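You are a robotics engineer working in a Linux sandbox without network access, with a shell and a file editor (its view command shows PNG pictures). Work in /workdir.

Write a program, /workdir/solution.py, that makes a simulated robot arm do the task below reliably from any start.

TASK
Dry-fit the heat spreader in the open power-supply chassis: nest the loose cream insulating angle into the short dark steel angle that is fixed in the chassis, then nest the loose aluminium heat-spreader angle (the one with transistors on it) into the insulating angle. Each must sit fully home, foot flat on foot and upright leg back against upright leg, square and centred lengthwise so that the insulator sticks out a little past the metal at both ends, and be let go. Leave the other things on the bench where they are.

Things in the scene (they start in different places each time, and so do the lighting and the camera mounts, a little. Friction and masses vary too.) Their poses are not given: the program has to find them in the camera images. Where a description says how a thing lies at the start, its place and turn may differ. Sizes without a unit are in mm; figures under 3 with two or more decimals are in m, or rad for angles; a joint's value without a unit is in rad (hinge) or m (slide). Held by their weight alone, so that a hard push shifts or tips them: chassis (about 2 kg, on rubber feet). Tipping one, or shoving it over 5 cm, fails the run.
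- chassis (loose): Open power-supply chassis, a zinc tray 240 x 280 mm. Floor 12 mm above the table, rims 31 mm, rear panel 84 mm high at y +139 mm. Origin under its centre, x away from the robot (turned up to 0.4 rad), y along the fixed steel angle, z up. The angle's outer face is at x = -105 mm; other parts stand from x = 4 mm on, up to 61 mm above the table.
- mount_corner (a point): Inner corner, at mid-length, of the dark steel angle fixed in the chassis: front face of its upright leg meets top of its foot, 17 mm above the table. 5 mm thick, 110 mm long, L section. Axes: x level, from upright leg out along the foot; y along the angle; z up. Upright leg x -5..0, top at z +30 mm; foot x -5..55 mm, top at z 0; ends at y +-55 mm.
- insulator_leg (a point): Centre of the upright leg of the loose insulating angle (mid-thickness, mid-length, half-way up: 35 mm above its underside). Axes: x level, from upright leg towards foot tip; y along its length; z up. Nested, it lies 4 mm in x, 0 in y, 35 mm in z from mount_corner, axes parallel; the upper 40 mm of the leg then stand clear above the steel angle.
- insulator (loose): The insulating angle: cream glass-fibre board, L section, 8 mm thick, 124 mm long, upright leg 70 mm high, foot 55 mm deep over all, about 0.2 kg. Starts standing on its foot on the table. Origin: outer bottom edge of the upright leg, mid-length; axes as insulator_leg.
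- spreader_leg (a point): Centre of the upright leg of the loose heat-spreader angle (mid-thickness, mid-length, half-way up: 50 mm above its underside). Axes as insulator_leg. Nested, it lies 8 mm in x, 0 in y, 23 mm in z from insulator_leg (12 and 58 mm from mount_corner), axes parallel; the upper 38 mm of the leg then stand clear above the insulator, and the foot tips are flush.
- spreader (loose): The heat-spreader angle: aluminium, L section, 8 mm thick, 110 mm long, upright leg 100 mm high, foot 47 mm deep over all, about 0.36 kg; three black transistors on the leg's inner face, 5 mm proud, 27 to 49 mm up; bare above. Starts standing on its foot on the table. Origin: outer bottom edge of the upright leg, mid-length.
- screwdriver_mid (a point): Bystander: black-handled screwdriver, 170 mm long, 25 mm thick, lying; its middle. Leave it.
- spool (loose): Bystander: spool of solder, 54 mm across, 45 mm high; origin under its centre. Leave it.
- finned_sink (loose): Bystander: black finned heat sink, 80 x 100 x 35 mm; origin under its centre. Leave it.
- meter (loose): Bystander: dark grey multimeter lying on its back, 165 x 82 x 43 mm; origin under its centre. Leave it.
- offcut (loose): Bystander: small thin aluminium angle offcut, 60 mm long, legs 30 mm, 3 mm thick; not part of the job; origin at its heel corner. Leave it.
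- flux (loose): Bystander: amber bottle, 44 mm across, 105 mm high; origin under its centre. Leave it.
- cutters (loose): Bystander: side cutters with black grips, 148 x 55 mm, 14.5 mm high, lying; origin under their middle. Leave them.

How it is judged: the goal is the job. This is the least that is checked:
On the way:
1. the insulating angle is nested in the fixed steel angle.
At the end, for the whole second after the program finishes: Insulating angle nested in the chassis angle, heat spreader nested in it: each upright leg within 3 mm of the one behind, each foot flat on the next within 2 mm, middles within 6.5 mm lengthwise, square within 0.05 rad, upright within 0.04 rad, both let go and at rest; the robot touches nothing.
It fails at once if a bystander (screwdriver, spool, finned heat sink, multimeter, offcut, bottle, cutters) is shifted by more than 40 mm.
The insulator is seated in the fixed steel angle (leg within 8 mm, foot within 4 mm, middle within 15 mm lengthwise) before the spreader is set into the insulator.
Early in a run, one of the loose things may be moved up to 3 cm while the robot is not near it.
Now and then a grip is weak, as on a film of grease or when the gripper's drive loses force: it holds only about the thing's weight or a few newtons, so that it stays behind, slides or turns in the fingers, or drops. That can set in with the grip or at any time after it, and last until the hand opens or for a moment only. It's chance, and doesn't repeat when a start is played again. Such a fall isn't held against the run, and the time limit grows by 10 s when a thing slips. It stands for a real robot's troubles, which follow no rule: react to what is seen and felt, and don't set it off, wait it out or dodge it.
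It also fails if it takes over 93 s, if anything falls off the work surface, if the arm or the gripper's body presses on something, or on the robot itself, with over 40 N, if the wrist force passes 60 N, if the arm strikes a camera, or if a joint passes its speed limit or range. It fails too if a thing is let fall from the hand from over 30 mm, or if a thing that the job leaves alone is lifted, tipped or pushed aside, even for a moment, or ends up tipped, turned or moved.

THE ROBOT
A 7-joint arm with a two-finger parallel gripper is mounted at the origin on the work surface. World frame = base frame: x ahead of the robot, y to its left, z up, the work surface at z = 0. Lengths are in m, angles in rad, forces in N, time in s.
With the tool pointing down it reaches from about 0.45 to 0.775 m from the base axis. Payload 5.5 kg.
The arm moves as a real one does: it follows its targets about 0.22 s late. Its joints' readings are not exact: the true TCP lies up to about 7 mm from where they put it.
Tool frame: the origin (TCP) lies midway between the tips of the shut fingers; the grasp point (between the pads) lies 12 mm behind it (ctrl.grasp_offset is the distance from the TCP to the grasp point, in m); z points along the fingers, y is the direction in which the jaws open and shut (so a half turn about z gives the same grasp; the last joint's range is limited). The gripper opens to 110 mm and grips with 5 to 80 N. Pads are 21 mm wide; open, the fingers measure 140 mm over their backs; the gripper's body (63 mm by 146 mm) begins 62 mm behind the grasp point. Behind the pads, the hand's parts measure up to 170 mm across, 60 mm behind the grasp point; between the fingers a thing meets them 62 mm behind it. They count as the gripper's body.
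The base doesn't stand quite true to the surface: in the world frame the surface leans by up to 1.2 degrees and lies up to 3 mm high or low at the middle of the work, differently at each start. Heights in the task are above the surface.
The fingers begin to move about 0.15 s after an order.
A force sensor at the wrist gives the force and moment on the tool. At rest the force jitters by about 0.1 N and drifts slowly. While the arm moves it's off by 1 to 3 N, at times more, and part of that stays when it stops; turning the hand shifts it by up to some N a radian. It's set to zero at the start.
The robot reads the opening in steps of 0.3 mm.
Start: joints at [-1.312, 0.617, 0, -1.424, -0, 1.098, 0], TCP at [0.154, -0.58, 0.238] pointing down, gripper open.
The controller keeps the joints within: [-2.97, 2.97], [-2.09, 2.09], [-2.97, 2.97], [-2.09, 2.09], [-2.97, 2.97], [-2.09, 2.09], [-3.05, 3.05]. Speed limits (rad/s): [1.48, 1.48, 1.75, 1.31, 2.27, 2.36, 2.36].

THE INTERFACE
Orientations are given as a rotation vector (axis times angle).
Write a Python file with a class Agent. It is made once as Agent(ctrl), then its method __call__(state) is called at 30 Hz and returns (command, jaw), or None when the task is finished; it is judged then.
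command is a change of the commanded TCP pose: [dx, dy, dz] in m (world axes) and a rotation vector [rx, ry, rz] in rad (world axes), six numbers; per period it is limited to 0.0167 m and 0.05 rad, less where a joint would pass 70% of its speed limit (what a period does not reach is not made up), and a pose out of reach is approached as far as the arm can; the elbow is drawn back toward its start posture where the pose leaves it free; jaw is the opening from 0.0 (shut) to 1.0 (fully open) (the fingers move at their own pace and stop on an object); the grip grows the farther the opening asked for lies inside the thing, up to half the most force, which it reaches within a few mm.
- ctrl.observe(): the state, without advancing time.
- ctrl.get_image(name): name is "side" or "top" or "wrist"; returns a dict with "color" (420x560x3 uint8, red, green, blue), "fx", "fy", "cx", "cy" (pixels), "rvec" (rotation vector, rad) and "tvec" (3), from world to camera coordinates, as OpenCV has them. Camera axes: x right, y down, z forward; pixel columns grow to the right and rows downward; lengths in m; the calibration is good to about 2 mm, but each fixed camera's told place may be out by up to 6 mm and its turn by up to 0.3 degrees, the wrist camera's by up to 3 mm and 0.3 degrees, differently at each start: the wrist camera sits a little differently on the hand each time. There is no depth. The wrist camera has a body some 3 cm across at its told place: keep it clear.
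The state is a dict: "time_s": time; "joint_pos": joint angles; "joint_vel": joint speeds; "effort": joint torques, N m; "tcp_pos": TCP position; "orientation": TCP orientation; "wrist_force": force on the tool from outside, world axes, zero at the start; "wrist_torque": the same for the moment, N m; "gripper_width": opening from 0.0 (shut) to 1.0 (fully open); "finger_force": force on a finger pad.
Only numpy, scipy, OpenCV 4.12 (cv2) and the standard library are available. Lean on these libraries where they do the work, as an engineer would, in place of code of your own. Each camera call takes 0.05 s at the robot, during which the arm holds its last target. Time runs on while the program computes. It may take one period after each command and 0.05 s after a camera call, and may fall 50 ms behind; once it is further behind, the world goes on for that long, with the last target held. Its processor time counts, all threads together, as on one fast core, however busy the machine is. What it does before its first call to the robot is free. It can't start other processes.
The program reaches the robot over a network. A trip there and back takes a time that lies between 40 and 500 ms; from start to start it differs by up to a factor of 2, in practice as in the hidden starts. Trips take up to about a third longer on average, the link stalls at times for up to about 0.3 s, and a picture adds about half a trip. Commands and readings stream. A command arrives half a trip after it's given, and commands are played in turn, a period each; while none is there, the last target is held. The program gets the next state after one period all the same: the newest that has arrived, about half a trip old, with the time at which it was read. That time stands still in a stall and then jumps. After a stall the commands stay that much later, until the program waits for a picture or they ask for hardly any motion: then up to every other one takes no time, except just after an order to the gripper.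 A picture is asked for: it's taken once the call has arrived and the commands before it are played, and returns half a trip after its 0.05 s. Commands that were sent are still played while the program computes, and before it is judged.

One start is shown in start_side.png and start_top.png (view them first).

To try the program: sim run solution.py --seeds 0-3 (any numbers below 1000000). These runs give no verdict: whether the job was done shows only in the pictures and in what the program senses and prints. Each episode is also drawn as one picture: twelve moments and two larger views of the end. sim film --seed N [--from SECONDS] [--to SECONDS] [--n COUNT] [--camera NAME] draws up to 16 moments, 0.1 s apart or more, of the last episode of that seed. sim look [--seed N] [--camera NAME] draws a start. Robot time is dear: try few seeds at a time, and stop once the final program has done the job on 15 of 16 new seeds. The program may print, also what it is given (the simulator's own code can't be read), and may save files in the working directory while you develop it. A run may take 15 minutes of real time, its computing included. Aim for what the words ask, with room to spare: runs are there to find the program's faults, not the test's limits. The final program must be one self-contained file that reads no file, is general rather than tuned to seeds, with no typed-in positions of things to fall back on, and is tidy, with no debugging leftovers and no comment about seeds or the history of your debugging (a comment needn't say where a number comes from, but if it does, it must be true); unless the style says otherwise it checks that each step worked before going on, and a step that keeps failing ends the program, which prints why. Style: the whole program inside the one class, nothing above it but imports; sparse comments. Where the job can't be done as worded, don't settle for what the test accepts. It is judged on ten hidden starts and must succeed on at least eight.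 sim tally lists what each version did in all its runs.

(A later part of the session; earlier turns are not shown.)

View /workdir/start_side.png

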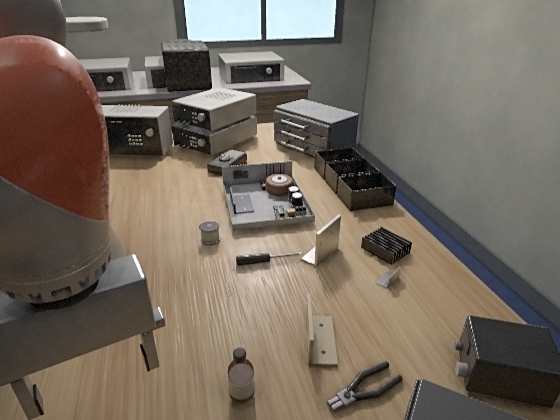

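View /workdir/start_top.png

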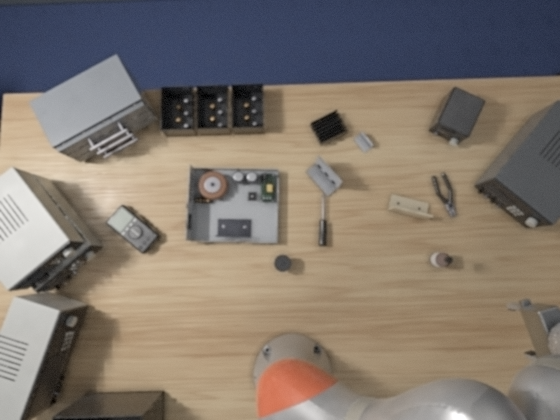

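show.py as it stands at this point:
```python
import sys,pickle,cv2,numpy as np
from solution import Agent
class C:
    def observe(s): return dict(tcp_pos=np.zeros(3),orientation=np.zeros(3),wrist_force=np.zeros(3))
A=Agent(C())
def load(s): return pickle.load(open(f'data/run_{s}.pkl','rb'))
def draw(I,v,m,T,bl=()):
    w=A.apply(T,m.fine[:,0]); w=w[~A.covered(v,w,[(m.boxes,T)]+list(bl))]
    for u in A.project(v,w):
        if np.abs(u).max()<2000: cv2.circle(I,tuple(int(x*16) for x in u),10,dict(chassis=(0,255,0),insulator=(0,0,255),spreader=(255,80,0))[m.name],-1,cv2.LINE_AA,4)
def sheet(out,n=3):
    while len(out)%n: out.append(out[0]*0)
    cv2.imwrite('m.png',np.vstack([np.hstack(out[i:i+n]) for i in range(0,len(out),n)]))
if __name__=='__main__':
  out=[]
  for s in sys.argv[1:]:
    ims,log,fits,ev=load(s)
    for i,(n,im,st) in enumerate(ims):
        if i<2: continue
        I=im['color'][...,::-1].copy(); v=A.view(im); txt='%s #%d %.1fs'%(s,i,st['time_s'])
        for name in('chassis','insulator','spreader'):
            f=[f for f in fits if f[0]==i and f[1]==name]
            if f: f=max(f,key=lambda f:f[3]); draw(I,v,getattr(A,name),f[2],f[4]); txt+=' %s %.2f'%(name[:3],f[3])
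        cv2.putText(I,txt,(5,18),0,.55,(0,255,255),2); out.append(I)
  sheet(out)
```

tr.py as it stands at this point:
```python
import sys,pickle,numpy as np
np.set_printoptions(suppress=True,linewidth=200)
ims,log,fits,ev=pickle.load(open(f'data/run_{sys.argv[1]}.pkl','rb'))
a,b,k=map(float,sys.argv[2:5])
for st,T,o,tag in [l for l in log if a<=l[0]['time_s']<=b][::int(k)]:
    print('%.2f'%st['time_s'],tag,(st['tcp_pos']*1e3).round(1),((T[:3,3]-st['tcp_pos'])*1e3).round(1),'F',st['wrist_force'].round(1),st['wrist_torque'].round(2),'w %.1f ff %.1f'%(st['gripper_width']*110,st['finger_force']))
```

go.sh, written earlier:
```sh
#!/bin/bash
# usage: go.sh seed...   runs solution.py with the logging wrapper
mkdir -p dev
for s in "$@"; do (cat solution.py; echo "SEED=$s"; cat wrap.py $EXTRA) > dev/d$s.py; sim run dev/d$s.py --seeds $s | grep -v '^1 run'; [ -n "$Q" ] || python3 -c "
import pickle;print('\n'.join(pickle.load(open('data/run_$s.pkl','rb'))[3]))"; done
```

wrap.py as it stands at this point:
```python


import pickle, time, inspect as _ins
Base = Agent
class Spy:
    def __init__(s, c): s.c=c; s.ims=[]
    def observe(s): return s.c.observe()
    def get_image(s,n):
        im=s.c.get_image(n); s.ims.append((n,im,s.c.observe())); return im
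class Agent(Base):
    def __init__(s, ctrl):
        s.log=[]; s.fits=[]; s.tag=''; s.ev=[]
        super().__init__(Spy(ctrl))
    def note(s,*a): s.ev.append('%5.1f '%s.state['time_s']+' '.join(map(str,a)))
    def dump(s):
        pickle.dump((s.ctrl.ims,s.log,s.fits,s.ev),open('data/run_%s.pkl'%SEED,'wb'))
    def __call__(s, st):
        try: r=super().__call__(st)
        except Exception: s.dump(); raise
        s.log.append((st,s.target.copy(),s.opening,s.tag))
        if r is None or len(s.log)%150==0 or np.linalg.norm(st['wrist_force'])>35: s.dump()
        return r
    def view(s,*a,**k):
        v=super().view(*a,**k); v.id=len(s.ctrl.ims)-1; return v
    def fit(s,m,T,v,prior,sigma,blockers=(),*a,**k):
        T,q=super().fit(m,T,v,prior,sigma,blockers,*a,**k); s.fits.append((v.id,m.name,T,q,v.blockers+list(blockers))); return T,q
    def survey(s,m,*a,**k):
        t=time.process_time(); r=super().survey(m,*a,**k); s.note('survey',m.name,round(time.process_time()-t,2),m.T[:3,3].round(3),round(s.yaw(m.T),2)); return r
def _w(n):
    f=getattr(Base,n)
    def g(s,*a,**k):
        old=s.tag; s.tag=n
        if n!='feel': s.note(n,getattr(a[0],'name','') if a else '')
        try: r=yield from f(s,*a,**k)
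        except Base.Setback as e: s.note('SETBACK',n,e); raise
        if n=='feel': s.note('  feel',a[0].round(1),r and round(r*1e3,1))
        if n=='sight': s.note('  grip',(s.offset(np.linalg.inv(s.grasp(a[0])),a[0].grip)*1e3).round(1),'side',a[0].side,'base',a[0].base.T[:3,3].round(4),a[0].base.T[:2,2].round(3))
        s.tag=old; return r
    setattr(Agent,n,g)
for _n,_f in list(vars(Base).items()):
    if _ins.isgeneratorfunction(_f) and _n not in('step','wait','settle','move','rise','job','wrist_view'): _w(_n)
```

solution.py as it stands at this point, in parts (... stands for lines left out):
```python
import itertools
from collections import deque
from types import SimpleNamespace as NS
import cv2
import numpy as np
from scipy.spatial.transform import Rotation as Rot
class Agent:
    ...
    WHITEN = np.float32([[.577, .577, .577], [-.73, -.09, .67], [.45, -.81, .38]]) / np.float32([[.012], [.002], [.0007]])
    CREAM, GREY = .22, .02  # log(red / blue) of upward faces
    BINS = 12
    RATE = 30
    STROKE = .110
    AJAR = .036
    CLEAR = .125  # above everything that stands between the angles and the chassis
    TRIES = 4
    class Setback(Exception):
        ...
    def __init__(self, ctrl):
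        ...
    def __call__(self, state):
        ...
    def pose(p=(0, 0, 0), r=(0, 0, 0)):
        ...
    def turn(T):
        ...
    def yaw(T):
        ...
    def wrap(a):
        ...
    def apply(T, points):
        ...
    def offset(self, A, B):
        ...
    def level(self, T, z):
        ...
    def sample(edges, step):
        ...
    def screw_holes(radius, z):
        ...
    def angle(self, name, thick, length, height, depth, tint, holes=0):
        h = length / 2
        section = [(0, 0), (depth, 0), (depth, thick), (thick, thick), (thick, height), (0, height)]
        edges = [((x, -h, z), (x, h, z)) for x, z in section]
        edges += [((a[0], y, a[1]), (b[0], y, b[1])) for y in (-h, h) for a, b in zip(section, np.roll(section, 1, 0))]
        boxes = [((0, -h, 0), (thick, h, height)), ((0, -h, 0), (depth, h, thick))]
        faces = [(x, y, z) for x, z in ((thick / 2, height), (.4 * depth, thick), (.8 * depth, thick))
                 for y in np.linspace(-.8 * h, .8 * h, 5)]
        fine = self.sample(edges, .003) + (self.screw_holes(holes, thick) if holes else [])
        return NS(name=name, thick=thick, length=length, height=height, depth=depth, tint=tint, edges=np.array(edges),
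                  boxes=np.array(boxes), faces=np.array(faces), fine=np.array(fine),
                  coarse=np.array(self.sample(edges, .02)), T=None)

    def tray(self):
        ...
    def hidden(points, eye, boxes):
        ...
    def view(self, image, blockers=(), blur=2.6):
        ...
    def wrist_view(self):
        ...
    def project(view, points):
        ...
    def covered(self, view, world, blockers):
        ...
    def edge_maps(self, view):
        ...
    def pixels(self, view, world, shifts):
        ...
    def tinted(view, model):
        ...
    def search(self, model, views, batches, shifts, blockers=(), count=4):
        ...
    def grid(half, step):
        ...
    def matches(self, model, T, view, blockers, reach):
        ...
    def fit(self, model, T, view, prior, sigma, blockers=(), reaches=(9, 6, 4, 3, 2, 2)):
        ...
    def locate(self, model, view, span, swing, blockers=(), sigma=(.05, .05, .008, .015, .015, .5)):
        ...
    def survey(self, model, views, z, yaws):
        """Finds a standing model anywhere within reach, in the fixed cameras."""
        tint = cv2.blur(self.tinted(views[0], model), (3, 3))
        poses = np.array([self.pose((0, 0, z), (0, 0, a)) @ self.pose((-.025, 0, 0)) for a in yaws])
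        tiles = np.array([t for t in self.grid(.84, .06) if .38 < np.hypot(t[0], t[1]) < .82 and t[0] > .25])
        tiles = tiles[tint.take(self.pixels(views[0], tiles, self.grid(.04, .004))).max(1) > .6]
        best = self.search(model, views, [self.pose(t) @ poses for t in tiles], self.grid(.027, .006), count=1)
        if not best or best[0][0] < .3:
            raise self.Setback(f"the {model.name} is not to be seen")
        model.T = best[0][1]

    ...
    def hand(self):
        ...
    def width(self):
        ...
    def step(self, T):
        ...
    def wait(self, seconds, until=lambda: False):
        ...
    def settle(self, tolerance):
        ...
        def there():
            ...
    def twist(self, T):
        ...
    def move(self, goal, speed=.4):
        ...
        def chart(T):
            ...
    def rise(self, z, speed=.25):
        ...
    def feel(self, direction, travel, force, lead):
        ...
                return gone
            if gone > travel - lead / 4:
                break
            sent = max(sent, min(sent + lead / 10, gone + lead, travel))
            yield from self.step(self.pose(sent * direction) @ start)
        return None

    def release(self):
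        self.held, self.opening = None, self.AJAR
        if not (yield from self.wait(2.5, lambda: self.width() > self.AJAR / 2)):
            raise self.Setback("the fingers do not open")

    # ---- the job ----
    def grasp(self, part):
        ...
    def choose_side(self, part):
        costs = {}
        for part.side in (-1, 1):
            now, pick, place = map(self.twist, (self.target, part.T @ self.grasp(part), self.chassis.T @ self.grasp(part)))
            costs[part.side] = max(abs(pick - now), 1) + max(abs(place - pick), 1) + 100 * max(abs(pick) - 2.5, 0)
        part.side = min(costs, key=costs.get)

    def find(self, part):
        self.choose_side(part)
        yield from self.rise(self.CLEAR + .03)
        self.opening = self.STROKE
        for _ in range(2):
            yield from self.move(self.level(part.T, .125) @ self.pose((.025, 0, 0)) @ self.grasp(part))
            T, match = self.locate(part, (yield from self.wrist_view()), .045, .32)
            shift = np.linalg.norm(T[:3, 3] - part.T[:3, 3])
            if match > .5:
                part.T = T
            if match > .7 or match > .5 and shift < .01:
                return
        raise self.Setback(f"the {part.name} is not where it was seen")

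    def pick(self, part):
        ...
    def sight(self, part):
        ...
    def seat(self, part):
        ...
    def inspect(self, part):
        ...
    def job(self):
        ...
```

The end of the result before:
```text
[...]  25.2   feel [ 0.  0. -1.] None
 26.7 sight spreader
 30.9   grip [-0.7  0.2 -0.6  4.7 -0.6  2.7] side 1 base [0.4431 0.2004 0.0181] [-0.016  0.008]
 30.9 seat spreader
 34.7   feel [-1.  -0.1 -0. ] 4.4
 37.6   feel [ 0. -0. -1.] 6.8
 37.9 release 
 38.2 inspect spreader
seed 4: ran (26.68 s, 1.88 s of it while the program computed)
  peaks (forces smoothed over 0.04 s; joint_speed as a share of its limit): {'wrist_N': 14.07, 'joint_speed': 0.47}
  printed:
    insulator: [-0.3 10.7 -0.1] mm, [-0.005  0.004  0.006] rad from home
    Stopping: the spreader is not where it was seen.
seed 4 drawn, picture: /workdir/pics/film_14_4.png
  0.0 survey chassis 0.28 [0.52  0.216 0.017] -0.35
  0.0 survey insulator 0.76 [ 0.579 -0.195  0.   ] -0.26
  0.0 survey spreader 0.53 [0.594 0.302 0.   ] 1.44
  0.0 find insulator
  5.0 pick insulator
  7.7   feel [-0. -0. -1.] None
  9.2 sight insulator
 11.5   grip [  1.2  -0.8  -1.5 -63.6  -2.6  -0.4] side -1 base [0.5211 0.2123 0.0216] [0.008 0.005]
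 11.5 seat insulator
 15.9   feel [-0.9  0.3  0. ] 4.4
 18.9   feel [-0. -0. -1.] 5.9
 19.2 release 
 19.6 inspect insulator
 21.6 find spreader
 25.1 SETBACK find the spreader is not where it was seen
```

```bash
cd /workdir; python3 show.py 4 3; python3 tr.py 4 7.6 19.5 8
```

View /workdir/m.png

```text
7.62 feel [ 586.2 -199.    52.6] [-0.   0.  -9.6] F [-0.6  1.6  0.5] [0.05 0.01 0.01] w 36.0 ff 0.0
7.89 pick [ 586.2 -198.9   44.3] [ 0.  -0.  -1.3] F [-0.2  1.9 -0.3] [ 0.04 -0.   -0.  ] w 36.0 ff 0.0
8.12 pick [ 586.1 -199.    43.1] [ 0.1 -0.  -0.2] F [-1.9  2.   0.6] [0.09 0.19 0.  ] w 16.3 ff 0.2
8.40 pick [ 586.2 -199.    43.1] [0.  0.1 0.6] F [-1.   1.6  2.7] [0.04 0.17 0.02] w 7.9 ff 31.6
8.69 pick [ 586.2 -199.1   43.1] [-0.   0.1 44.3] F [-0.9  1.1  2.5] [-0.07  0.2   0.02] w 7.9 ff 30.2
8.95 pick [ 585.9 -198.9   52.5] [ 0.3 -0.1 97.3] F [ 0.   2.2 -4.5] [ 0.02  0.05 -0.  ] w 7.9 ff 40.0
9.22 sight [ 586.6 -199.1  103.2] [-0.1  1.2 60.8] F [ 0.2  0.8 -2.7] [0.02 0.05 0.  ] w 7.9 ff 40.0
9.48 sight [ 586.7 -199.1  150.1] [17.5 71.8 13.9] F [-0.2  1.7 -0.4] [0.03 0.04 0.  ] w 7.9 ff 40.0
9.73 sight [ 590.  -186.6  162. ] [ 24.8 165.9   2. ] F [-1.5 -2.1 -1.6] [-0.24  0.11  0.  ] w 7.9 ff 40.0
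10.02 sight [ 608.  -104.2  163.7] [ -1.2 189.8   0.3] F [-0.3 -0.1 -2.5] [-0.04  0.01 -0.01] w 7.9 ff 40.0
10.28 sight [614.6  -0.7 163.9] [-26.8 167.1   0.1] F [ 0.3  1.6 -3.1] [ 0.02 -0.01 -0.  ] w 7.9 ff 40.0
10.56 sight [603.  106.4 163.9] [-16.1  63.3   0.1] F [ 0.2  3.2 -3.2] [0.2  0.04 0.01] w 7.9 ff 40.0
10.82 sight [589.8 159.5 163.9] [-3.  10.1  0.1] F [-1.1  3.5 -3.1] [ 0.17  0.09 -0.  ] w 7.9 ff 40.0
11.08 sight [587.1 168.5 163.9] [-0.3  1.1  0.1] F [-0.7  2.4 -2.3] [ 0.05  0.06 -0.  ] w 7.9 ff 40.0
11.88 seat [586.8 169.7 163.9] [-12.6  10.5 -15.2] F [-0.7  2.1 -2.5] [0.04 0.05 0.01] w 7.9 ff 40.0
12.17 seat [584.9 171.3 161.5] [-38.   29.4 -44.9] F [ 0.3  1.5 -0.9] [-0.02 -0.02 -0.  ] w 7.9 ff 40.0
12.43 seat [566.6 186.4 139.1] [-23.9  17.2 -27.9] F [-1.   1.4 -2.6] [-0.02  0.06  0.  ] w 7.9 ff 40.0
12.70 seat [547.4 200.3 117. ] [-10.8   5.3 -24.5] F [-1.3  2.5 -3.1] [-0.04  0.12  0.01] w 7.9 ff 40.0
12.96 seat [541.9 203.7 107.6] [-12.5   4.3 -37.4] F [-0.6  1.8 -2. ] [-0.08  0.06  0.  ] w 7.9 ff 40.0
13.22 seat [535.3 206.   88.1] [ -6.9   2.2 -21. ] F [-0.6  1.9 -3. ] [-0.09  0.07  0.  ] w 7.9 ff 40.0
13.48 seat [529.8 207.8  71.5] [-1.4  0.5 -4.4] F [-1.1  2.  -3.1] [-0.07  0.09  0.01] w 7.9 ff 40.0
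13.77 seat [528.4 208.2  67.4] [-0.   0.  -0.4] F [-0.9  1.9 -2.7] [-0.07  0.08 -0.  ] w 7.9 ff 40.0
14.03 feel [528.3 208.2  67. ] [-0.3  0.2  0. ] F [-0.6  1.9 -2.4] [-0.07  0.08 -0.  ] w 7.9 ff 40.0
14.30 feel [528.3 208.2  67. ] [-1.3  0.5  0.1] F [-0.5  1.9 -2.6] [-0.09  0.07  0.01] w 7.9 ff 40.0
14.57 feel [527.5 208.5  67. ] [-1.3  0.5  0.1] F [-0.5  2.  -2.6] [-0.07  0.08  0.01] w 7.9 ff 40.0
14.82 feel [526.9 208.7  67. ] [-1.3  0.5  0.1] F [-0.5  1.8 -2.6] [-0.08  0.07  0.  ] w 7.9 ff 40.0
15.11 feel [526. 209.  67.] [-1.3  0.5  0.1] F [-0.6  1.8 -2.7] [-0.08  0.08  0.01] w 7.9 ff 40.0
15.37 feel [525.2 209.3  67. ] [-1.3  0.5  0.1] F [-0.3  1.7 -2.4] [-0.09  0.08  0.  ] w 7.9 ff 40.0
15.63 feel [524.5 209.5  67. ] [-1.3  0.6  0.1] F [-0.7  1.8 -2.5] [-0.08  0.07  0.  ] w 7.9 ff 40.0
15.89 seat [524.1 209.7  67.1] [ 0.2 -0.   0. ] F [ 4.3 -0.2 -3.6] [-0.53 -0.96 -0.24] w 7.9 ff 40.0
16.16 seat [523.8 209.8  67.1] [ 0.4 -0.1 -0.1] F [ 5.9 -0.9 -3.4] [-0.7  -1.3  -0.22] w 7.9 ff 40.0
16.44 seat [524.1 209.7  67. ] [0.2 0.  0.1] F [ 0.3  1.4 -2.3] [-0.15 -0.16 -0.07] w 7.9 ff 40.0
16.70 feel [524.1 209.6  67. ] [ 0.1  0.  -0.7] F [-0.2  1.7 -2.4] [-0.1  -0.03 -0.03] w 7.9 ff 40.0
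16.98 feel [524.2 209.7  66.9] [ 0.   0.  -1.4] F [-0.   1.5 -2.4] [-0.12 -0.05 -0.04] w 7.9 ff 40.0
17.23 feel [524.2 209.6  66. ] [ 0.1  0.  -1.4] F [-0.1  1.6 -2.3] [-0.12 -0.06 -0.04] w 7.9 ff 40.0
17.50 feel [524.2 209.6  65.2] [ 0.   0.  -1.4] F [ 0.   1.7 -2.3] [-0.11 -0.06 -0.03] w 7.9 ff 40.0
17.76 feel [524.2 209.6  64.4] [ 0.   0.  -1.4] F [ 0.2  1.7 -2.3] [-0.11 -0.06 -0.04] w 7.9 ff 40.0
18.02 feel [524.2 209.6  63.6] [ 0.   0.1 -1.4] F [-0.   1.6 -2.3] [-0.12 -0.06 -0.03] w 7.9 ff 40.0
18.30 feel [524.1 209.6  62.7] [ 0.1  0.1 -1.4] F [-0.2  1.4 -2.6] [-0.13 -0.06 -0.03] w 7.9 ff 40.0
18.57 feel [524.2 209.6  61.9] [ 0.   0.1 -1.4] F [-0.   1.5 -2.4] [-0.12 -0.06 -0.04] w 7.9 ff 40.0
18.84 feel [524.2 209.7  61.1] [ 0.  -0.   0.1] F [-1.2  2.5  2.6] [-0.13  0.15 -0.03] w 7.9 ff 40.0
19.08 seat [524.3 209.9  60.6] [-0.1 -0.2  0.5] F [-2.3  4.  13.6] [-0.15  0.49 -0.05] w 7.9 ff 40.0
19.36 release [524.3 209.7  61. ] [-0.1 -0.1  0.2] F [-0.7  2.3  1.6] [-0.14  0.05 -0.01] w 7.9 ff 40.0
```

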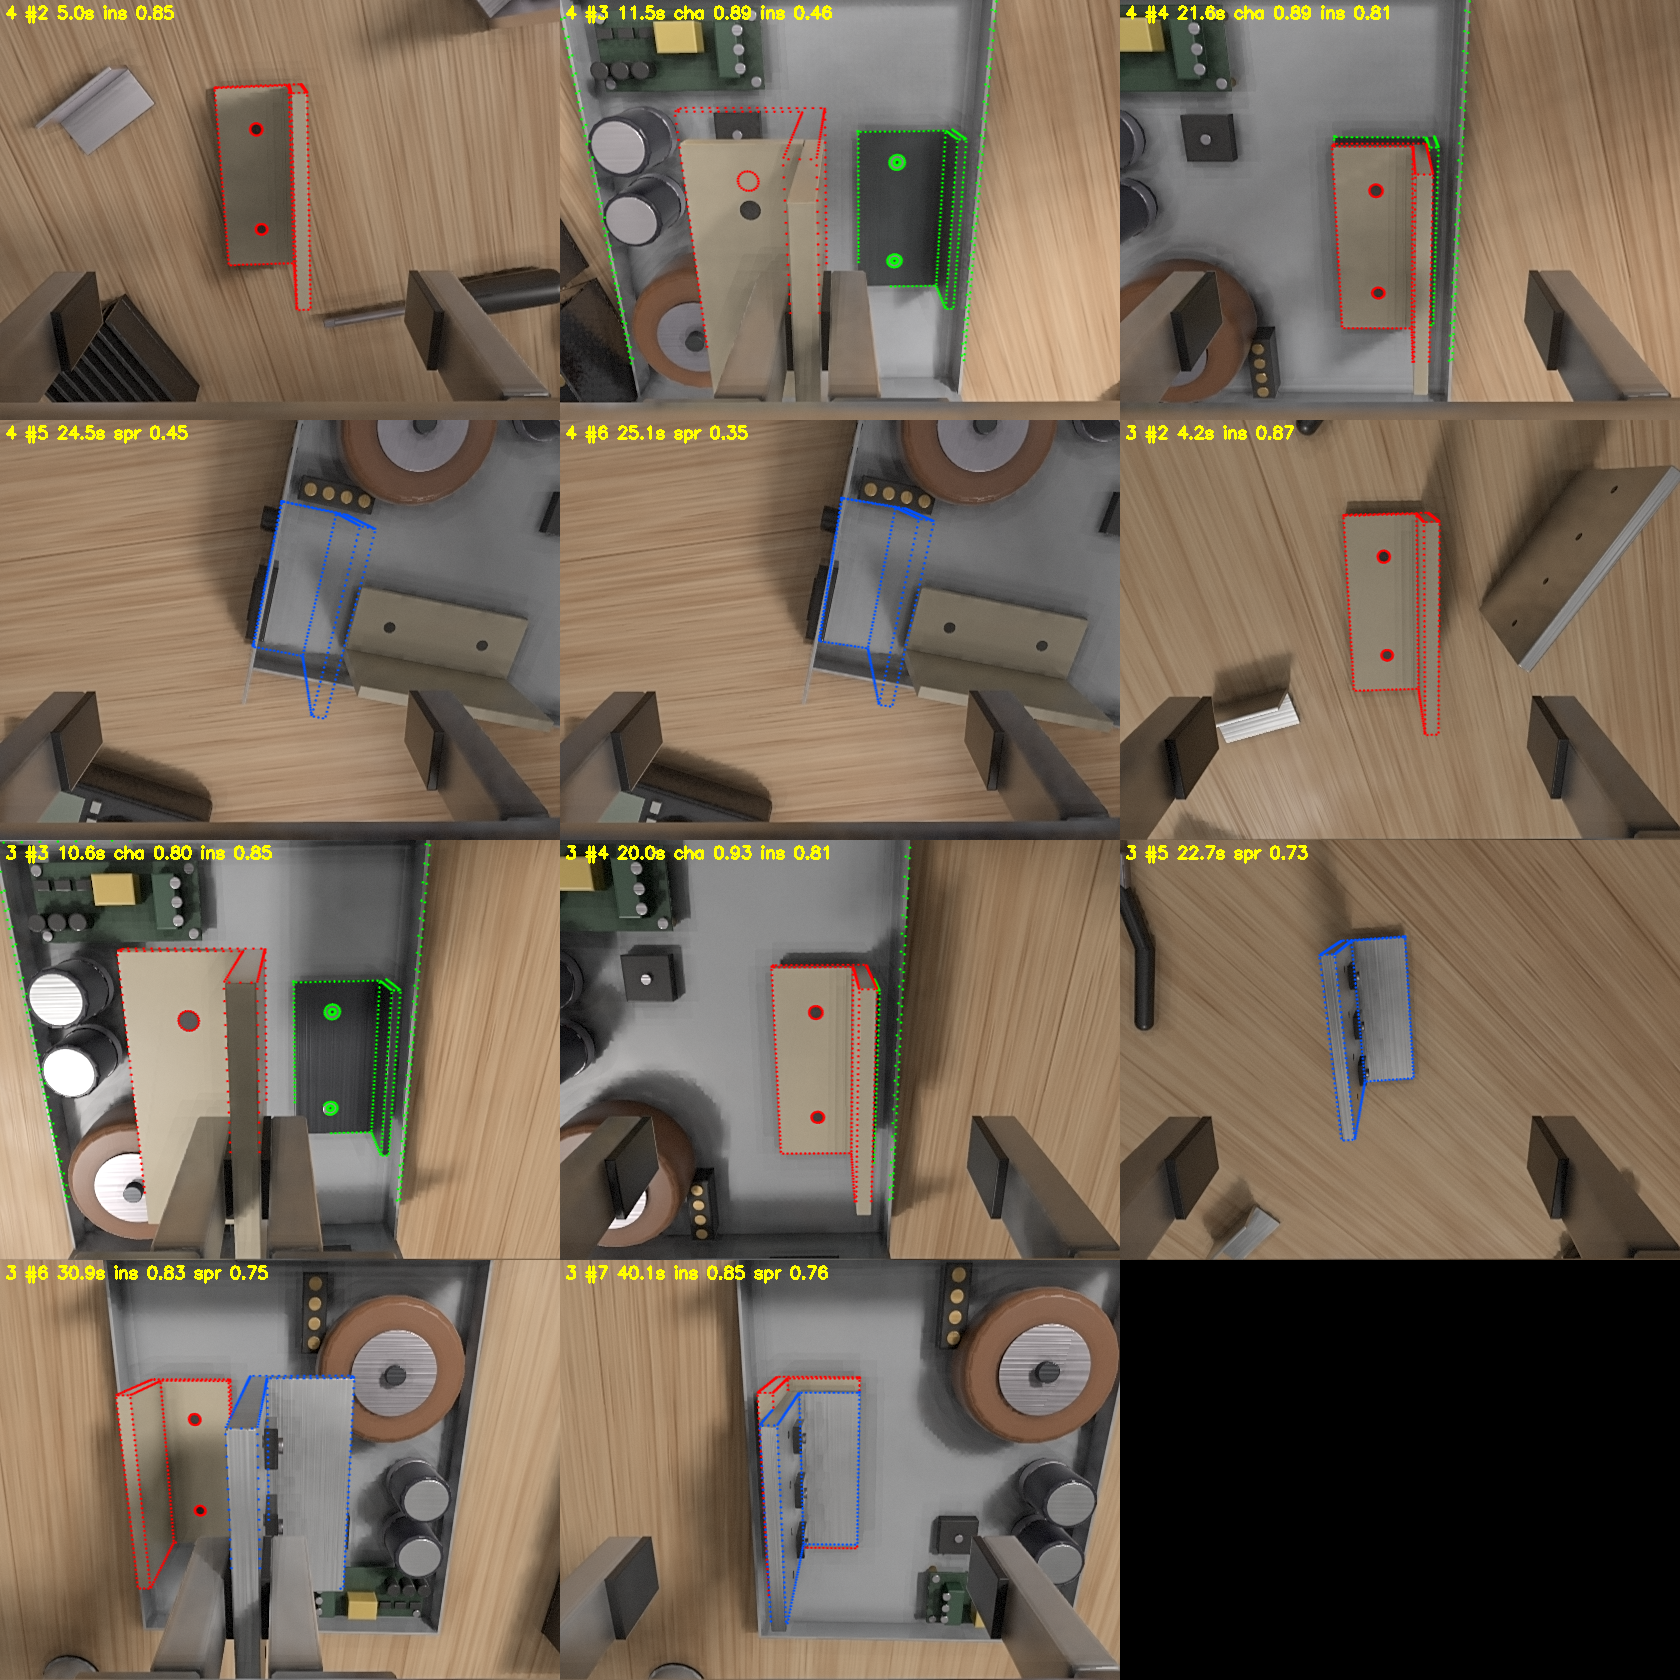

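```bash
cd /workdir; cat > t4.py <<'E'
from show import *
for s in(1,2,3,4):
  ims,log,fits,ev=load(s)
  for k1 in(-.06,-.03,0,.03,.06):
    o=[];Q=[]
    for i,(n,im,st) in enumerate(ims[:5 if s==4 else 9]):
        if i<2: continue
        K=np.array([[im['fx'],0,im['cx']],[0,im['fy'],im['cy']],[0,0,1]])
        v=A.view(dict(im,color=cv2.remap(im['color'],*cv2.initUndistortRectifyMap(K,np.array([k1,0,0,0.]),None,K,(560,420),cv2.CV_32F),cv2.INTER_CUBIC)))
        for name in('chassis','insulator','spreader'):
            f=[f for f in fits if f[0]==i and f[1]==name]
            if f:
                f=max(f,key=lambda f:f[3]); m=getattr(A,name); T,q=A.fit(m,f[2],v,f[2],(.05,.05,.02,.02,.02,.1),f[4],(3,3,2,2,2,2,2,2))
                e,fd,J,w=A.matches(m,T,v,f[4],2); Q.append((q,np.median(np.abs(e[fd])))); o.append('%s %.1f'%(name[0],T[2,3]*1e3))
    print(s,k1,np.mean(Q,0).round(3),*o)
E
python3 t4.py; sim film --seed 4 --from 4 --to 9 --n 12 --camera side
```

```text
1 -0.06 [0.835 0.291] i 4.4 c 21.9 i 127.3 c 29.2 i 22.3 s 5.5 i 23.8 s 121.6 i 22.6 s 30.4
1 -0.03 [0.834 0.282] i 3.7 c 22.6 i 126.6 c 27.7 i 22.0 s 4.9 i 22.4 s 121.4 i 22.1 s 30.1
1 0 [0.839 0.275] i 3.3 c 21.7 i 125.8 c 26.5 i 21.6 s 4.3 i 21.6 s 121.2 i 21.5 s 29.8
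1 0.03 [0.841 0.298] i 3.1 c 20.1 i 125.1 c 22.0 i 21.3 s 3.6 i 20.8 s 121.0 i 21.1 s 31.4
1 0.06 [0.836 0.287] i 2.3 c 19.3 i 124.4 c 24.5 i 21.0 s 3.3 i 19.4 s 120.9 i 20.6 s 29.4
2 -0.06 [0.816 0.309] i -0.6 c 20.1 i 125.2 c 22.0 i 23.1 s -5.4 i 25.1 s 126.5 i 21.8 s 36.1
2 -0.03 [0.829 0.279] i -1.1 c 25.9 i 124.8 c 24.5 i 22.8 s -6.0 i 24.2 s 126.2 i 21.5 s 35.5
2 0 [0.831 0.268] i -1.5 c 23.1 i 124.4 c 26.1 i 22.6 s -6.5 i 23.1 s 125.9 i 21.1 s 35.2
2 0.03 [0.823 0.296] i -1.8 c 21.0 i 124.0 c 22.1 i 22.4 s -6.9 i 22.2 s 126.2 i 20.8 s 34.9
2 0.06 [0.827 0.327] i -2.2 c 19.8 i 123.7 c 18.6 i 22.1 s -7.3 i 21.1 s 125.5 i 20.9 s 34.8
3 -0.06 [0.822 0.378] i 1.1 c 21.4 i 125.9 c 18.6 i 21.1 s -0.3 i 19.8 s 123.8 i 19.6 s 22.4
3 -0.03 [0.832 0.355] i 0.6 c 20.1 i 125.2 c 17.8 i 20.7 s -0.9 i 18.9 s 123.6 i 19.3 s 17.5
3 0 [0.827 0.367] i 0.1 c 18.9 i 124.4 c 16.4 i 20.5 s -1.7 i 17.8 s 123.4 i 18.7 s 18.3
3 0.03 [0.828 0.365] i -0.3 c 17.2 i 123.8 c 15.3 i 20.3 s -2.5 i 17.2 s 123.1 i 18.2 s 17.1
3 0.06 [0.833 0.38 ] i -0.5 c 15.5 i 123.0 c 14.5 i 20.1 s -3.2 i 17.0 s 122.8 i 17.8 s 17.7
4 -0.06 [0.772 0.279] i 5.2 c 24.6 i 124.6 c 27.9 i 23.8
4 -0.03 [0.777 0.26 ] i 4.8 c 23.1 i 123.9 c 27.3 i 23.3
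4 0 [0.78  0.228] i 4.1 c 21.8 i 123.1 c 26.6 i 23.0
4 0.03 [0.781 0.248] i 3.6 c 20.4 i 122.6 c 26.0 i 22.6
4 0.06 [0.762 0.283] i 3.0 c 19.3 i 121.8 c 25.7 i 22.4
picture: /workdir/pics/part_0_4.png
```

```bash
cd /workdir; python3 - <<'E'
s=open('solution.py').read()
s=s[:s.index('    def find(self, part)')]+'''    def others(self, part):
        return [(m.boxes, m.T) for m in (self.chassis, self.insulator, self.spreader) if m is not part]

    def find(self, part):
        self.choose_side(part)
        yield from self.rise(self.CLEAR + .03)
        self.opening = self.STROKE
        for aside in (.025, .05):
            yield from self.move(self.level(part.T, self.CLEAR) @ self.pose((aside, 0, 0)) @ self.grasp(part))
            T, match = self.locate(part, (yield from self.wrist_view()), .045, .32, self.others(part))
            if match > self.MATCH:
                part.T = T
                return
        part.lost = True
        raise self.Setback(f"the {part.name} is not where it was seen")

    def pick(self, part):
        def aim(back):
            return part.T @ self.grasp(part) @ self.pose((0, -self.sight_error, -back))

        self.opening = self.AJAR
        run = part.bite + .014
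        yield from self.move(aim(run + .025), .25)
        for _ in range(3):
            yield from self.move(aim(run), .15)
            T, match = self.locate(part, (yield from self.wrist_view()), .036, .24, self.others(part),
                                   (.05, .05, .002, .008, .008, .5))
            if match < self.MATCH:
                raise self.Setback(f"the {part.name} cannot be made out under the fingers")
            shift, part.T = self.offset(part.T, T), T
            if np.linalg.norm(shift * (1, 1, 1, .05, .05, .05)) < .006:
                break
        yield from self.move(aim(0), .08)
        yield from self.settle(.003)
        self.opening = 0
        yield from self.wait(2.5, lambda: self.width() < part.thick + .002)
        yield from self.wait(.15)
        if abs(self.width() - part.thick) > .003:
            raise self.Setback(f"the fingers missed the {part.name}")
        self.held, part.grip = part, np.linalg.inv(aim(0)) @ part.T
        yield from self.move(self.pose(part.T[:3, :3] @ (.003, 0, .015)) @ self.target, .06)
        yield from self.rise(self.CLEAR + part.height - part.bite)
        yield from self.settle(.04)

    def in_hand(self, part, view):
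        """Measures how the part sits in the fingers; it may have slid or swung about the pads."""
        expected = self.hand() @ part.grip
        pads = self.pose((0, 0, part.height - part.bite / 2))
        poses = np.array([expected @ pads @ self.pose(r=(a, 0, 0)) @ np.linalg.inv(pads) for a in np.arange(-.4, .41, .04)])
        shifts = np.array(list(itertools.product(np.arange(-.027, .007, .003), np.arange(-.021, .022, .003), (-.002, 0, .002))))
        starts = self.search(part, [view], [poses], shifts[:, ::-1] @ expected[:3, :3].T)
        kept, match = self.fit(part, expected, view, expected, (.003, .003, .0005, .01, .005, .005), reaches=(14, 9, 6, 4, 3, 2, 2))
        moved, better = max((self.fit(part, T, view, expected, (.003, .02, .01, .2, .005, .005)) for _, T in starts),
                            key=lambda f: f[1])
        if max(match, better) < self.MATCH:
            raise self.Setback(f"the {part.name} cannot be made out in the fingers")
        part.T = moved if better > match + .06 else kept
        part.grip = np.linalg.inv(self.hand()) @ part.T
        self.sight_error = (part.grip @ self.grasp(part))[1, 3]

    def over_seat(self, part, out, up):
        return part.base.T @ part.seat @ self.pose((out, 0, up)) @ np.linalg.inv(part.grip)

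    def carry(self, part):
        """Brings the part close to its seat. Both are measured in one picture, so that the camera's errors cancel."""
        base = part.base
        for aside in (.075, .095):
            yield from self.move(self.level(base.T, self.CLEAR) @ self.pose((aside, .02 * part.side, 0)) @ self.grasp(part), .3)
            view = yield from self.wrist_view()
            self.in_hand(part, view)
            T, match = self.locate(base, view, .045, .2, [(part.boxes, part.T)])
            if match > self.MATCH:
                break
        else:
            raise self.Setback(f"the {base.name} cannot be made out")
        self.chassis.T, base.T = T @ np.linalg.inv(base.T) @ self.chassis.T, T
        for _ in range(3):
            yield from self.move(self.over_seat(part, .025, .04), .2)
            view = yield from self.wrist_view()
            self.in_hand(part, view)
            T, match = self.fit(base, base.T, view, base.T, (.003, .003, .0007, .002, .002, .01), [(part.boxes, part.T)])
            if match < self.MATCH:
                raise self.Setback(f"the {base.name} is not where it was seen")
            base.T = T
            if np.linalg.norm(self.offset(self.target, self.over_seat(part, .025, .04))[:3]) < .006:
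                break

    def seat(self, part):
        out, _, up = part.base.T[:3, :3].T
        yield from self.move(self.over_seat(part, .004, .005), .08)
        yield from self.settle(.0005)
        yield from self.wait(.2)
        if not (yield from self.feel(-out, .010, 3)):
            raise self.Setback(f"the {part.name} did not meet the leg behind it")
        yield from self.wait(.7)
        # In a weak grip the foot is down but cannot be felt; the inspection decides.
        yield from self.feel(-up, .011, 4)
        yield from self.wait(.3)
        part.T = part.base.T @ part.seat
        yield from self.release()

    def inspect(self, part):
        base = part.base
        yield from self.rise(part.T[2, 3] + part.height + .02)
        self.opening = self.STROKE
        yield from self.move(self.level(part.T, self.CLEAR) @ self.pose((.01, .045 * part.side, 0)) @ self.grasp(part))
        view = yield from self.wrist_view()
        base.T, seen = self.fit(base, base.T, view, base.T, (.003, .003, .0007, .002, .002, .01), [(part.boxes, part.T)])
        home = part.T = base.T @ part.seat
        part.T, match = self.locate(part, view, .015, .12, [(base.boxes, base.T)], (.02, .02, .0003, .002, .002, .2))
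        error = self.offset(home, part.T)
        part.lost = match < self.MATCH
        if part.lost or seen < self.MATCH:
            raise self.Setback(f"the {part.name} is not seen standing on its seat")
        report = f"gap {1e3 * error[0]:.1f} mm, off centre {1e3 * error[1]:.1f} mm, skew {error[5]:.3f} rad"
        if (np.abs(error) > (.002, .004, .002, .025, .025, .025)).any():
            raise self.Setback(f"the {part.name} is not home: {report}")
        print(f"The {part.name} is home: {report}.")

    def recover(self, part):
        """Looks for a lost part around where it was last, else in the fixed cameras."""
        self.opening = self.STROKE
        spot = self.level(part.T, 0)
        yield from self.move(spot @ self.pose((.02, 0, .3 - part.height)) @ self.grasp(part))
        view = yield from self.wrist_view()
        yaws = np.linspace(-np.pi, np.pi, 64, endpoint=False)
        batches = [np.array([spot @ self.pose(tile + (.02, 0, z), (0, 0, a)) @ self.pose((-.02, 0, 0)) for a in yaws])
                   for tile in self.grid(.09, .09) for z in (0, .02)]
        starts = self.search(part, [view], batches, self.grid(.042, .006), count=12)
        T, match = max((self.fit(part, T, view, T, (.05, .05, .02, .3, .3, .5), self.others(part), (16, 12, 9, 9, 6, 4, 3, 2, 2))
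                        for _, T in starts), key=lambda f: f[1])
        if match < self.MATCH:
            raise self.Setback(f"the {part.name} is not to be found standing")
        part.T, part.lost = T, False

    def back_off(self, part):
        if self.held and self.width() < part.thick / 2:
            part.T, part.lost, self.held = self.hand() @ part.grip, True, None
        if not self.held:
            yield from self.release()
        yield from self.rise(self.CLEAR + part.height - part.bite)

    def install(self, part):
        for _ in range(self.TRIES):
            try:
                if part.lost:
                    yield from self.recover(part)
                if not self.held:
                    yield from self.find(part)
                    yield from self.pick(part)
                yield from self.carry(part)
                yield from self.seat(part)
                yield from self.inspect(part)
                return
            except self.Setback as reason:
                print(f"Setback: {reason}.")
                yield from self.back_off(part)
        raise self.Setback(f"the {part.name} could not be seated in {self.TRIES} tries")

    def job(self):
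        try:
            views = [self.view(self.ctrl.get_image(name)) for name in ("top", "side")]
            self.survey(self.chassis, views, .017, np.arange(-.45, .46, .05))
            for part in (self.insulator, self.spreader):
                self.survey(part, views, 0, np.linspace(-np.pi, np.pi, 48, endpoint=False))
            for part in (self.insulator, self.spreader):
                yield from self.install(part)
        except self.Setback as reason:
            print(f"Stopping: {reason}.")
'''
s=s.replace("    TRIES = 4\n","    MATCH = .56  # share of a model's outline that must lie on image edges\n    TRIES = 5\n")
s=s.replace("coarse=np.array(self.sample(edges, .02)), T=None)","coarse=np.array(self.sample(edges, .02)), T=None, lost=False)")
s=s.replace("""        best = self.search(model, views, [self.pose(t)""","""        if model is not self.chassis:
            inside = np.abs(self.apply(np.linalg.inv(self.chassis.T), tiles) - (.1, 0, 0)) < (.14, .16, 1)
            tiles = tiles[~inside.all(1)]
        best = self.search(model, views, [self.pose(t)""")
a=s.index('    def feel('); b=s.index('    def release(')
s=s[:a]+'''    def feel(self, direction, travel, force, lead=.0015):
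        """Advances until the wrist feels `force`. The target never leads the last reading by more than `lead`,
        which bounds the overshoot however slow the link is."""
        start, origin, rest = self.target, self.state["tcp_pos"], np.mean(self.forces, 0)
        sent = 0
        for _ in range(10 * self.RATE):
            gone = (self.state["tcp_pos"] - origin) @ direction
            if (rest - self.state["wrist_force"]) @ direction > force:
                yield from self.step(self.pose(gone * direction) @ start)
                return True
            if gone > travel - lead / 2:
                break
            sent = max(sent, min(sent + lead / 10, gone + lead, travel))
            yield from self.step(self.pose(sent * direction) @ start)
        return False

'''+s[b:]
open('solution.py','w').write(s)
w=open('wrap.py').read()
w=w.replace("old=s.tag; s.tag=n","old=s.tag; s.tag=n; p0=s.state['tcp_pos']").replace("r and round(r*1e3,1)","r,round((s.state['tcp_pos']-p0)@a[0]*1e3,1)").replace("'sight'","'carry'").replace("if n!='feel'","if n not in('feel','release')")
w=w.replace("import pickle, time","np.set_printoptions(suppress=True)\nimport pickle, time")
open('wrap.py','w').write(w)
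E
./go.sh 4 5 6 7; python3 show.py 4
```

View /workdir/m.png

```text
seed 4: ran (45.51 s, 5.0 s of it while the program computed)
  peaks (forces smoothed over 0.04 s; joint_speed as a share of its limit): {'wrist_N': 12.65, 'joint_speed': 0.46}
  printed:
    The insulator is home: gap 0.1 mm, off centre -1.1 mm, skew -0.001 rad.
    Setback: the spreader is not where it was seen.
    Setback: the spreader is not to be found standing.
    Setback: the spreader is not to be found standing.
    Setback: the spreader is not where it was seen.
    Setback: the spreader cannot be made out under the fingers.
    Stopping: the spreader could not be seated in 5 tries.
seed 4 drawn, picture: /workdir/pics/film_15_4.png
  0.0 survey chassis 0.45 [0.52  0.216 0.017] -0.35
  0.0 survey insulator 0.62 [ 0.579 -0.195  0.   ] -0.26
  0.0 survey spreader 0.36 [0.594 0.308 0.   ] 1.44
  0.0 install insulator
  0.0 find insulator
  4.8 pick insulator
 11.5 carry insulator
 16.0   grip [ 1.  -0.4  0.1 -7.1  1.3  2.7] side -1 base [0.5213 0.2128 0.0213] [ 0.007 -0.009]
 16.0 seat insulator
 19.3   feel [-0.9  0.3  0. ] True 3.6
 22.1   feel [-0.  0. -1.] True 5.2
 22.9 inspect insulator
 25.0 install spreader
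 25.0 find spreader
 29.3 SETBACK find the spreader is not where it was seen
 29.3 back_off spreader
 29.3 recover spreader
 31.1 SETBACK recover the spreader is not to be found standing
 31.1 back_off spreader
 31.1 recover spreader
 32.2 SETBACK recover the spreader is not to be found standing
 32.2 back_off spreader
 32.2 recover spreader
 33.3 find spreader
 37.2 SETBACK find the spreader is not where it was seen
 37.2 back_off spreader
 37.2 recover spreader
 39.0 find spreader
 41.1 pick spreader
 43.2 SETBACK pick the spreader cannot be made out under the fingers
 43.2 back_off spreader
 44.0 SETBACK install the spreader could not be seated in 5 tries
seed 5: ran (27.27 s, 3.65 s of it while the program computed)
  peaks (forces smoothed over 0.04 s; joint_speed as a share of its limit): {'wrist_N': 4.42, 'joint_speed': 0.49}
  printed:
    Setback: the chassis cannot be made out.
    Setback: the chassis cannot be made out.
    Setback: the chassis cannot be made out.
    Setback: the chassis cannot be made out.
    Setback: the chassis cannot be made out.
    Stopping: the insulator could not be seated in 5 tries.
seed 5 drawn, picture: /workdir/pics/film_16_5.png
  0.0 survey chassis 0.38 [0.476 0.302 0.017] -0.2
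  0.0 survey insulator 1.27 [ 0.334 -0.269  0.   ] -0.39
  0.0 survey spreader 0.63 [ 0.61 -0.3   0.  ] 3.01
  0.0 install insulator
  0.0 find insulator
  4.2 pick insulator
  9.4 carry insulator
 14.0 SETBACK carry the chassis cannot be made out
 14.0 back_off insulator
 14.0 carry insulator
 16.7 SETBACK carry the chassis cannot be made out
 16.7 back_off insulator
 16.7 carry insulator
 19.8 SETBACK carry the chassis cannot be made out
 19.8 back_off insulator
 19.8 carry insulator
 22.8 SETBACK carry the chassis cannot be made out
 22.8 back_off insulator
 22.8 carry insulator
 25.7 SETBACK carry the chassis cannot be made out
 25.7 back_off insulator
 25.7 SETBACK install the insulator could not be seated in 5 tries
seed 6: ran (44.05 s, 2.49 s of it while the program computed)
  peaks (forces smoothed over 0.04 s; joint_speed as a share of its limit): {'wrist_N': 29.14, 'joint_speed': 0.49}
  printed:
    The insulator is home: gap -0.0 mm, off centre -0.8 mm, skew 0.003 rad.
    The spreader is home: gap 0.2 mm, off centre 1.4 mm, skew 0.002 rad.
seed 6 drawn, picture: /workdir/pics/film_17_6.png
  0.0 survey chassis 0.37 [0.482 0.119 0.017] -0.1
  0.0 survey insulator 1.02 [ 0.446 -0.252  0.   ] -0.13
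  0.0 survey spreader 0.5 [ 0.603 -0.363  0.   ] 1.31
  0.0 install insulator
  0.0 find insulator
  3.9 pick insulator
  8.7 carry insulator
 12.9   grip [ 0.  -0.5  0.4 -3.5 -5.7 -0.1] side -1 base [0.4825 0.1172 0.0264] [ 0.01  -0.002]
 12.9 seat insulator
 15.8   feel [-1.   0.1  0. ] True 3.8
 18.6   feel [-0.  0. -1.] True 5.9
 19.2 inspect insulator
 21.2 install spreader
 21.2 find spreader
 24.2 pick spreader
 29.1 carry spreader
 33.9   grip [ 0.3 -1.5  0.3 -8.7  0.8 -0. ] side -1 base [0.4829 0.1172 0.0258] [ 0.006 -0.004]
 33.9 seat spreader
 36.9   feel [-1.   0.1  0. ] True 4.1
 39.9   feel [-0.  0. -1.] True 7.3
 40.6 inspect spreader
seed 7: ran (46.0 s, 2.53 s of it while the program computed)
  peaks (forces smoothed over 0.04 s; joint_speed as a share of its limit): {'wrist_N': 18.99, 'joint_speed': 0.44}
  printed:
    The insulator is home: gap 0.3 mm, off centre -0.1 mm, skew 0.000 rad.
    The spreader is home: gap 0.1 mm, off centre -0.4 mm, skew 0.003 rad.
seed 7 drawn, picture: /workdir/pics/film_18_7.png
  0.0 survey chassis 0.35 [0.495 0.165 0.017] -0.25
  0.0 survey insulator 0.63 [ 0.501 -0.291  0.   ] 0.26
  0.0 survey spreader 0.43 [ 0.381 -0.309  0.   ] 2.36
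  0.0 install insulator
  0.0 find insulator
  3.9 pick insulator
  9.1 carry insulator
 14.1   grip [ 1.8 -0.4 -0.  -3.  -2.3  2.2] side -1 base [0.4991 0.1638 0.0244] [-0.001 -0.019]
 14.1 seat insulator
 17.1   feel [-1.   0.2  0. ] True 3.7
 19.5   feel [ 0.  0. -1.] True 4.9
 20.2 inspect insulator
 22.2 install spreader
 22.2 find spreader
 24.6 pick spreader
 29.9 carry spreader
 35.8   grip [-2.   0.3 -0.2  4.2  2.9  2.7] side 1 base [0.4956 0.1603 0.0243] [-0.004 -0.01 ]
 35.8 seat spreader
 39.1   feel [-1.   0.2 -0. ] True 4.7
 41.7   feel [ 0.  0. -1.] True 5.6
 42.4 inspect spreader
```

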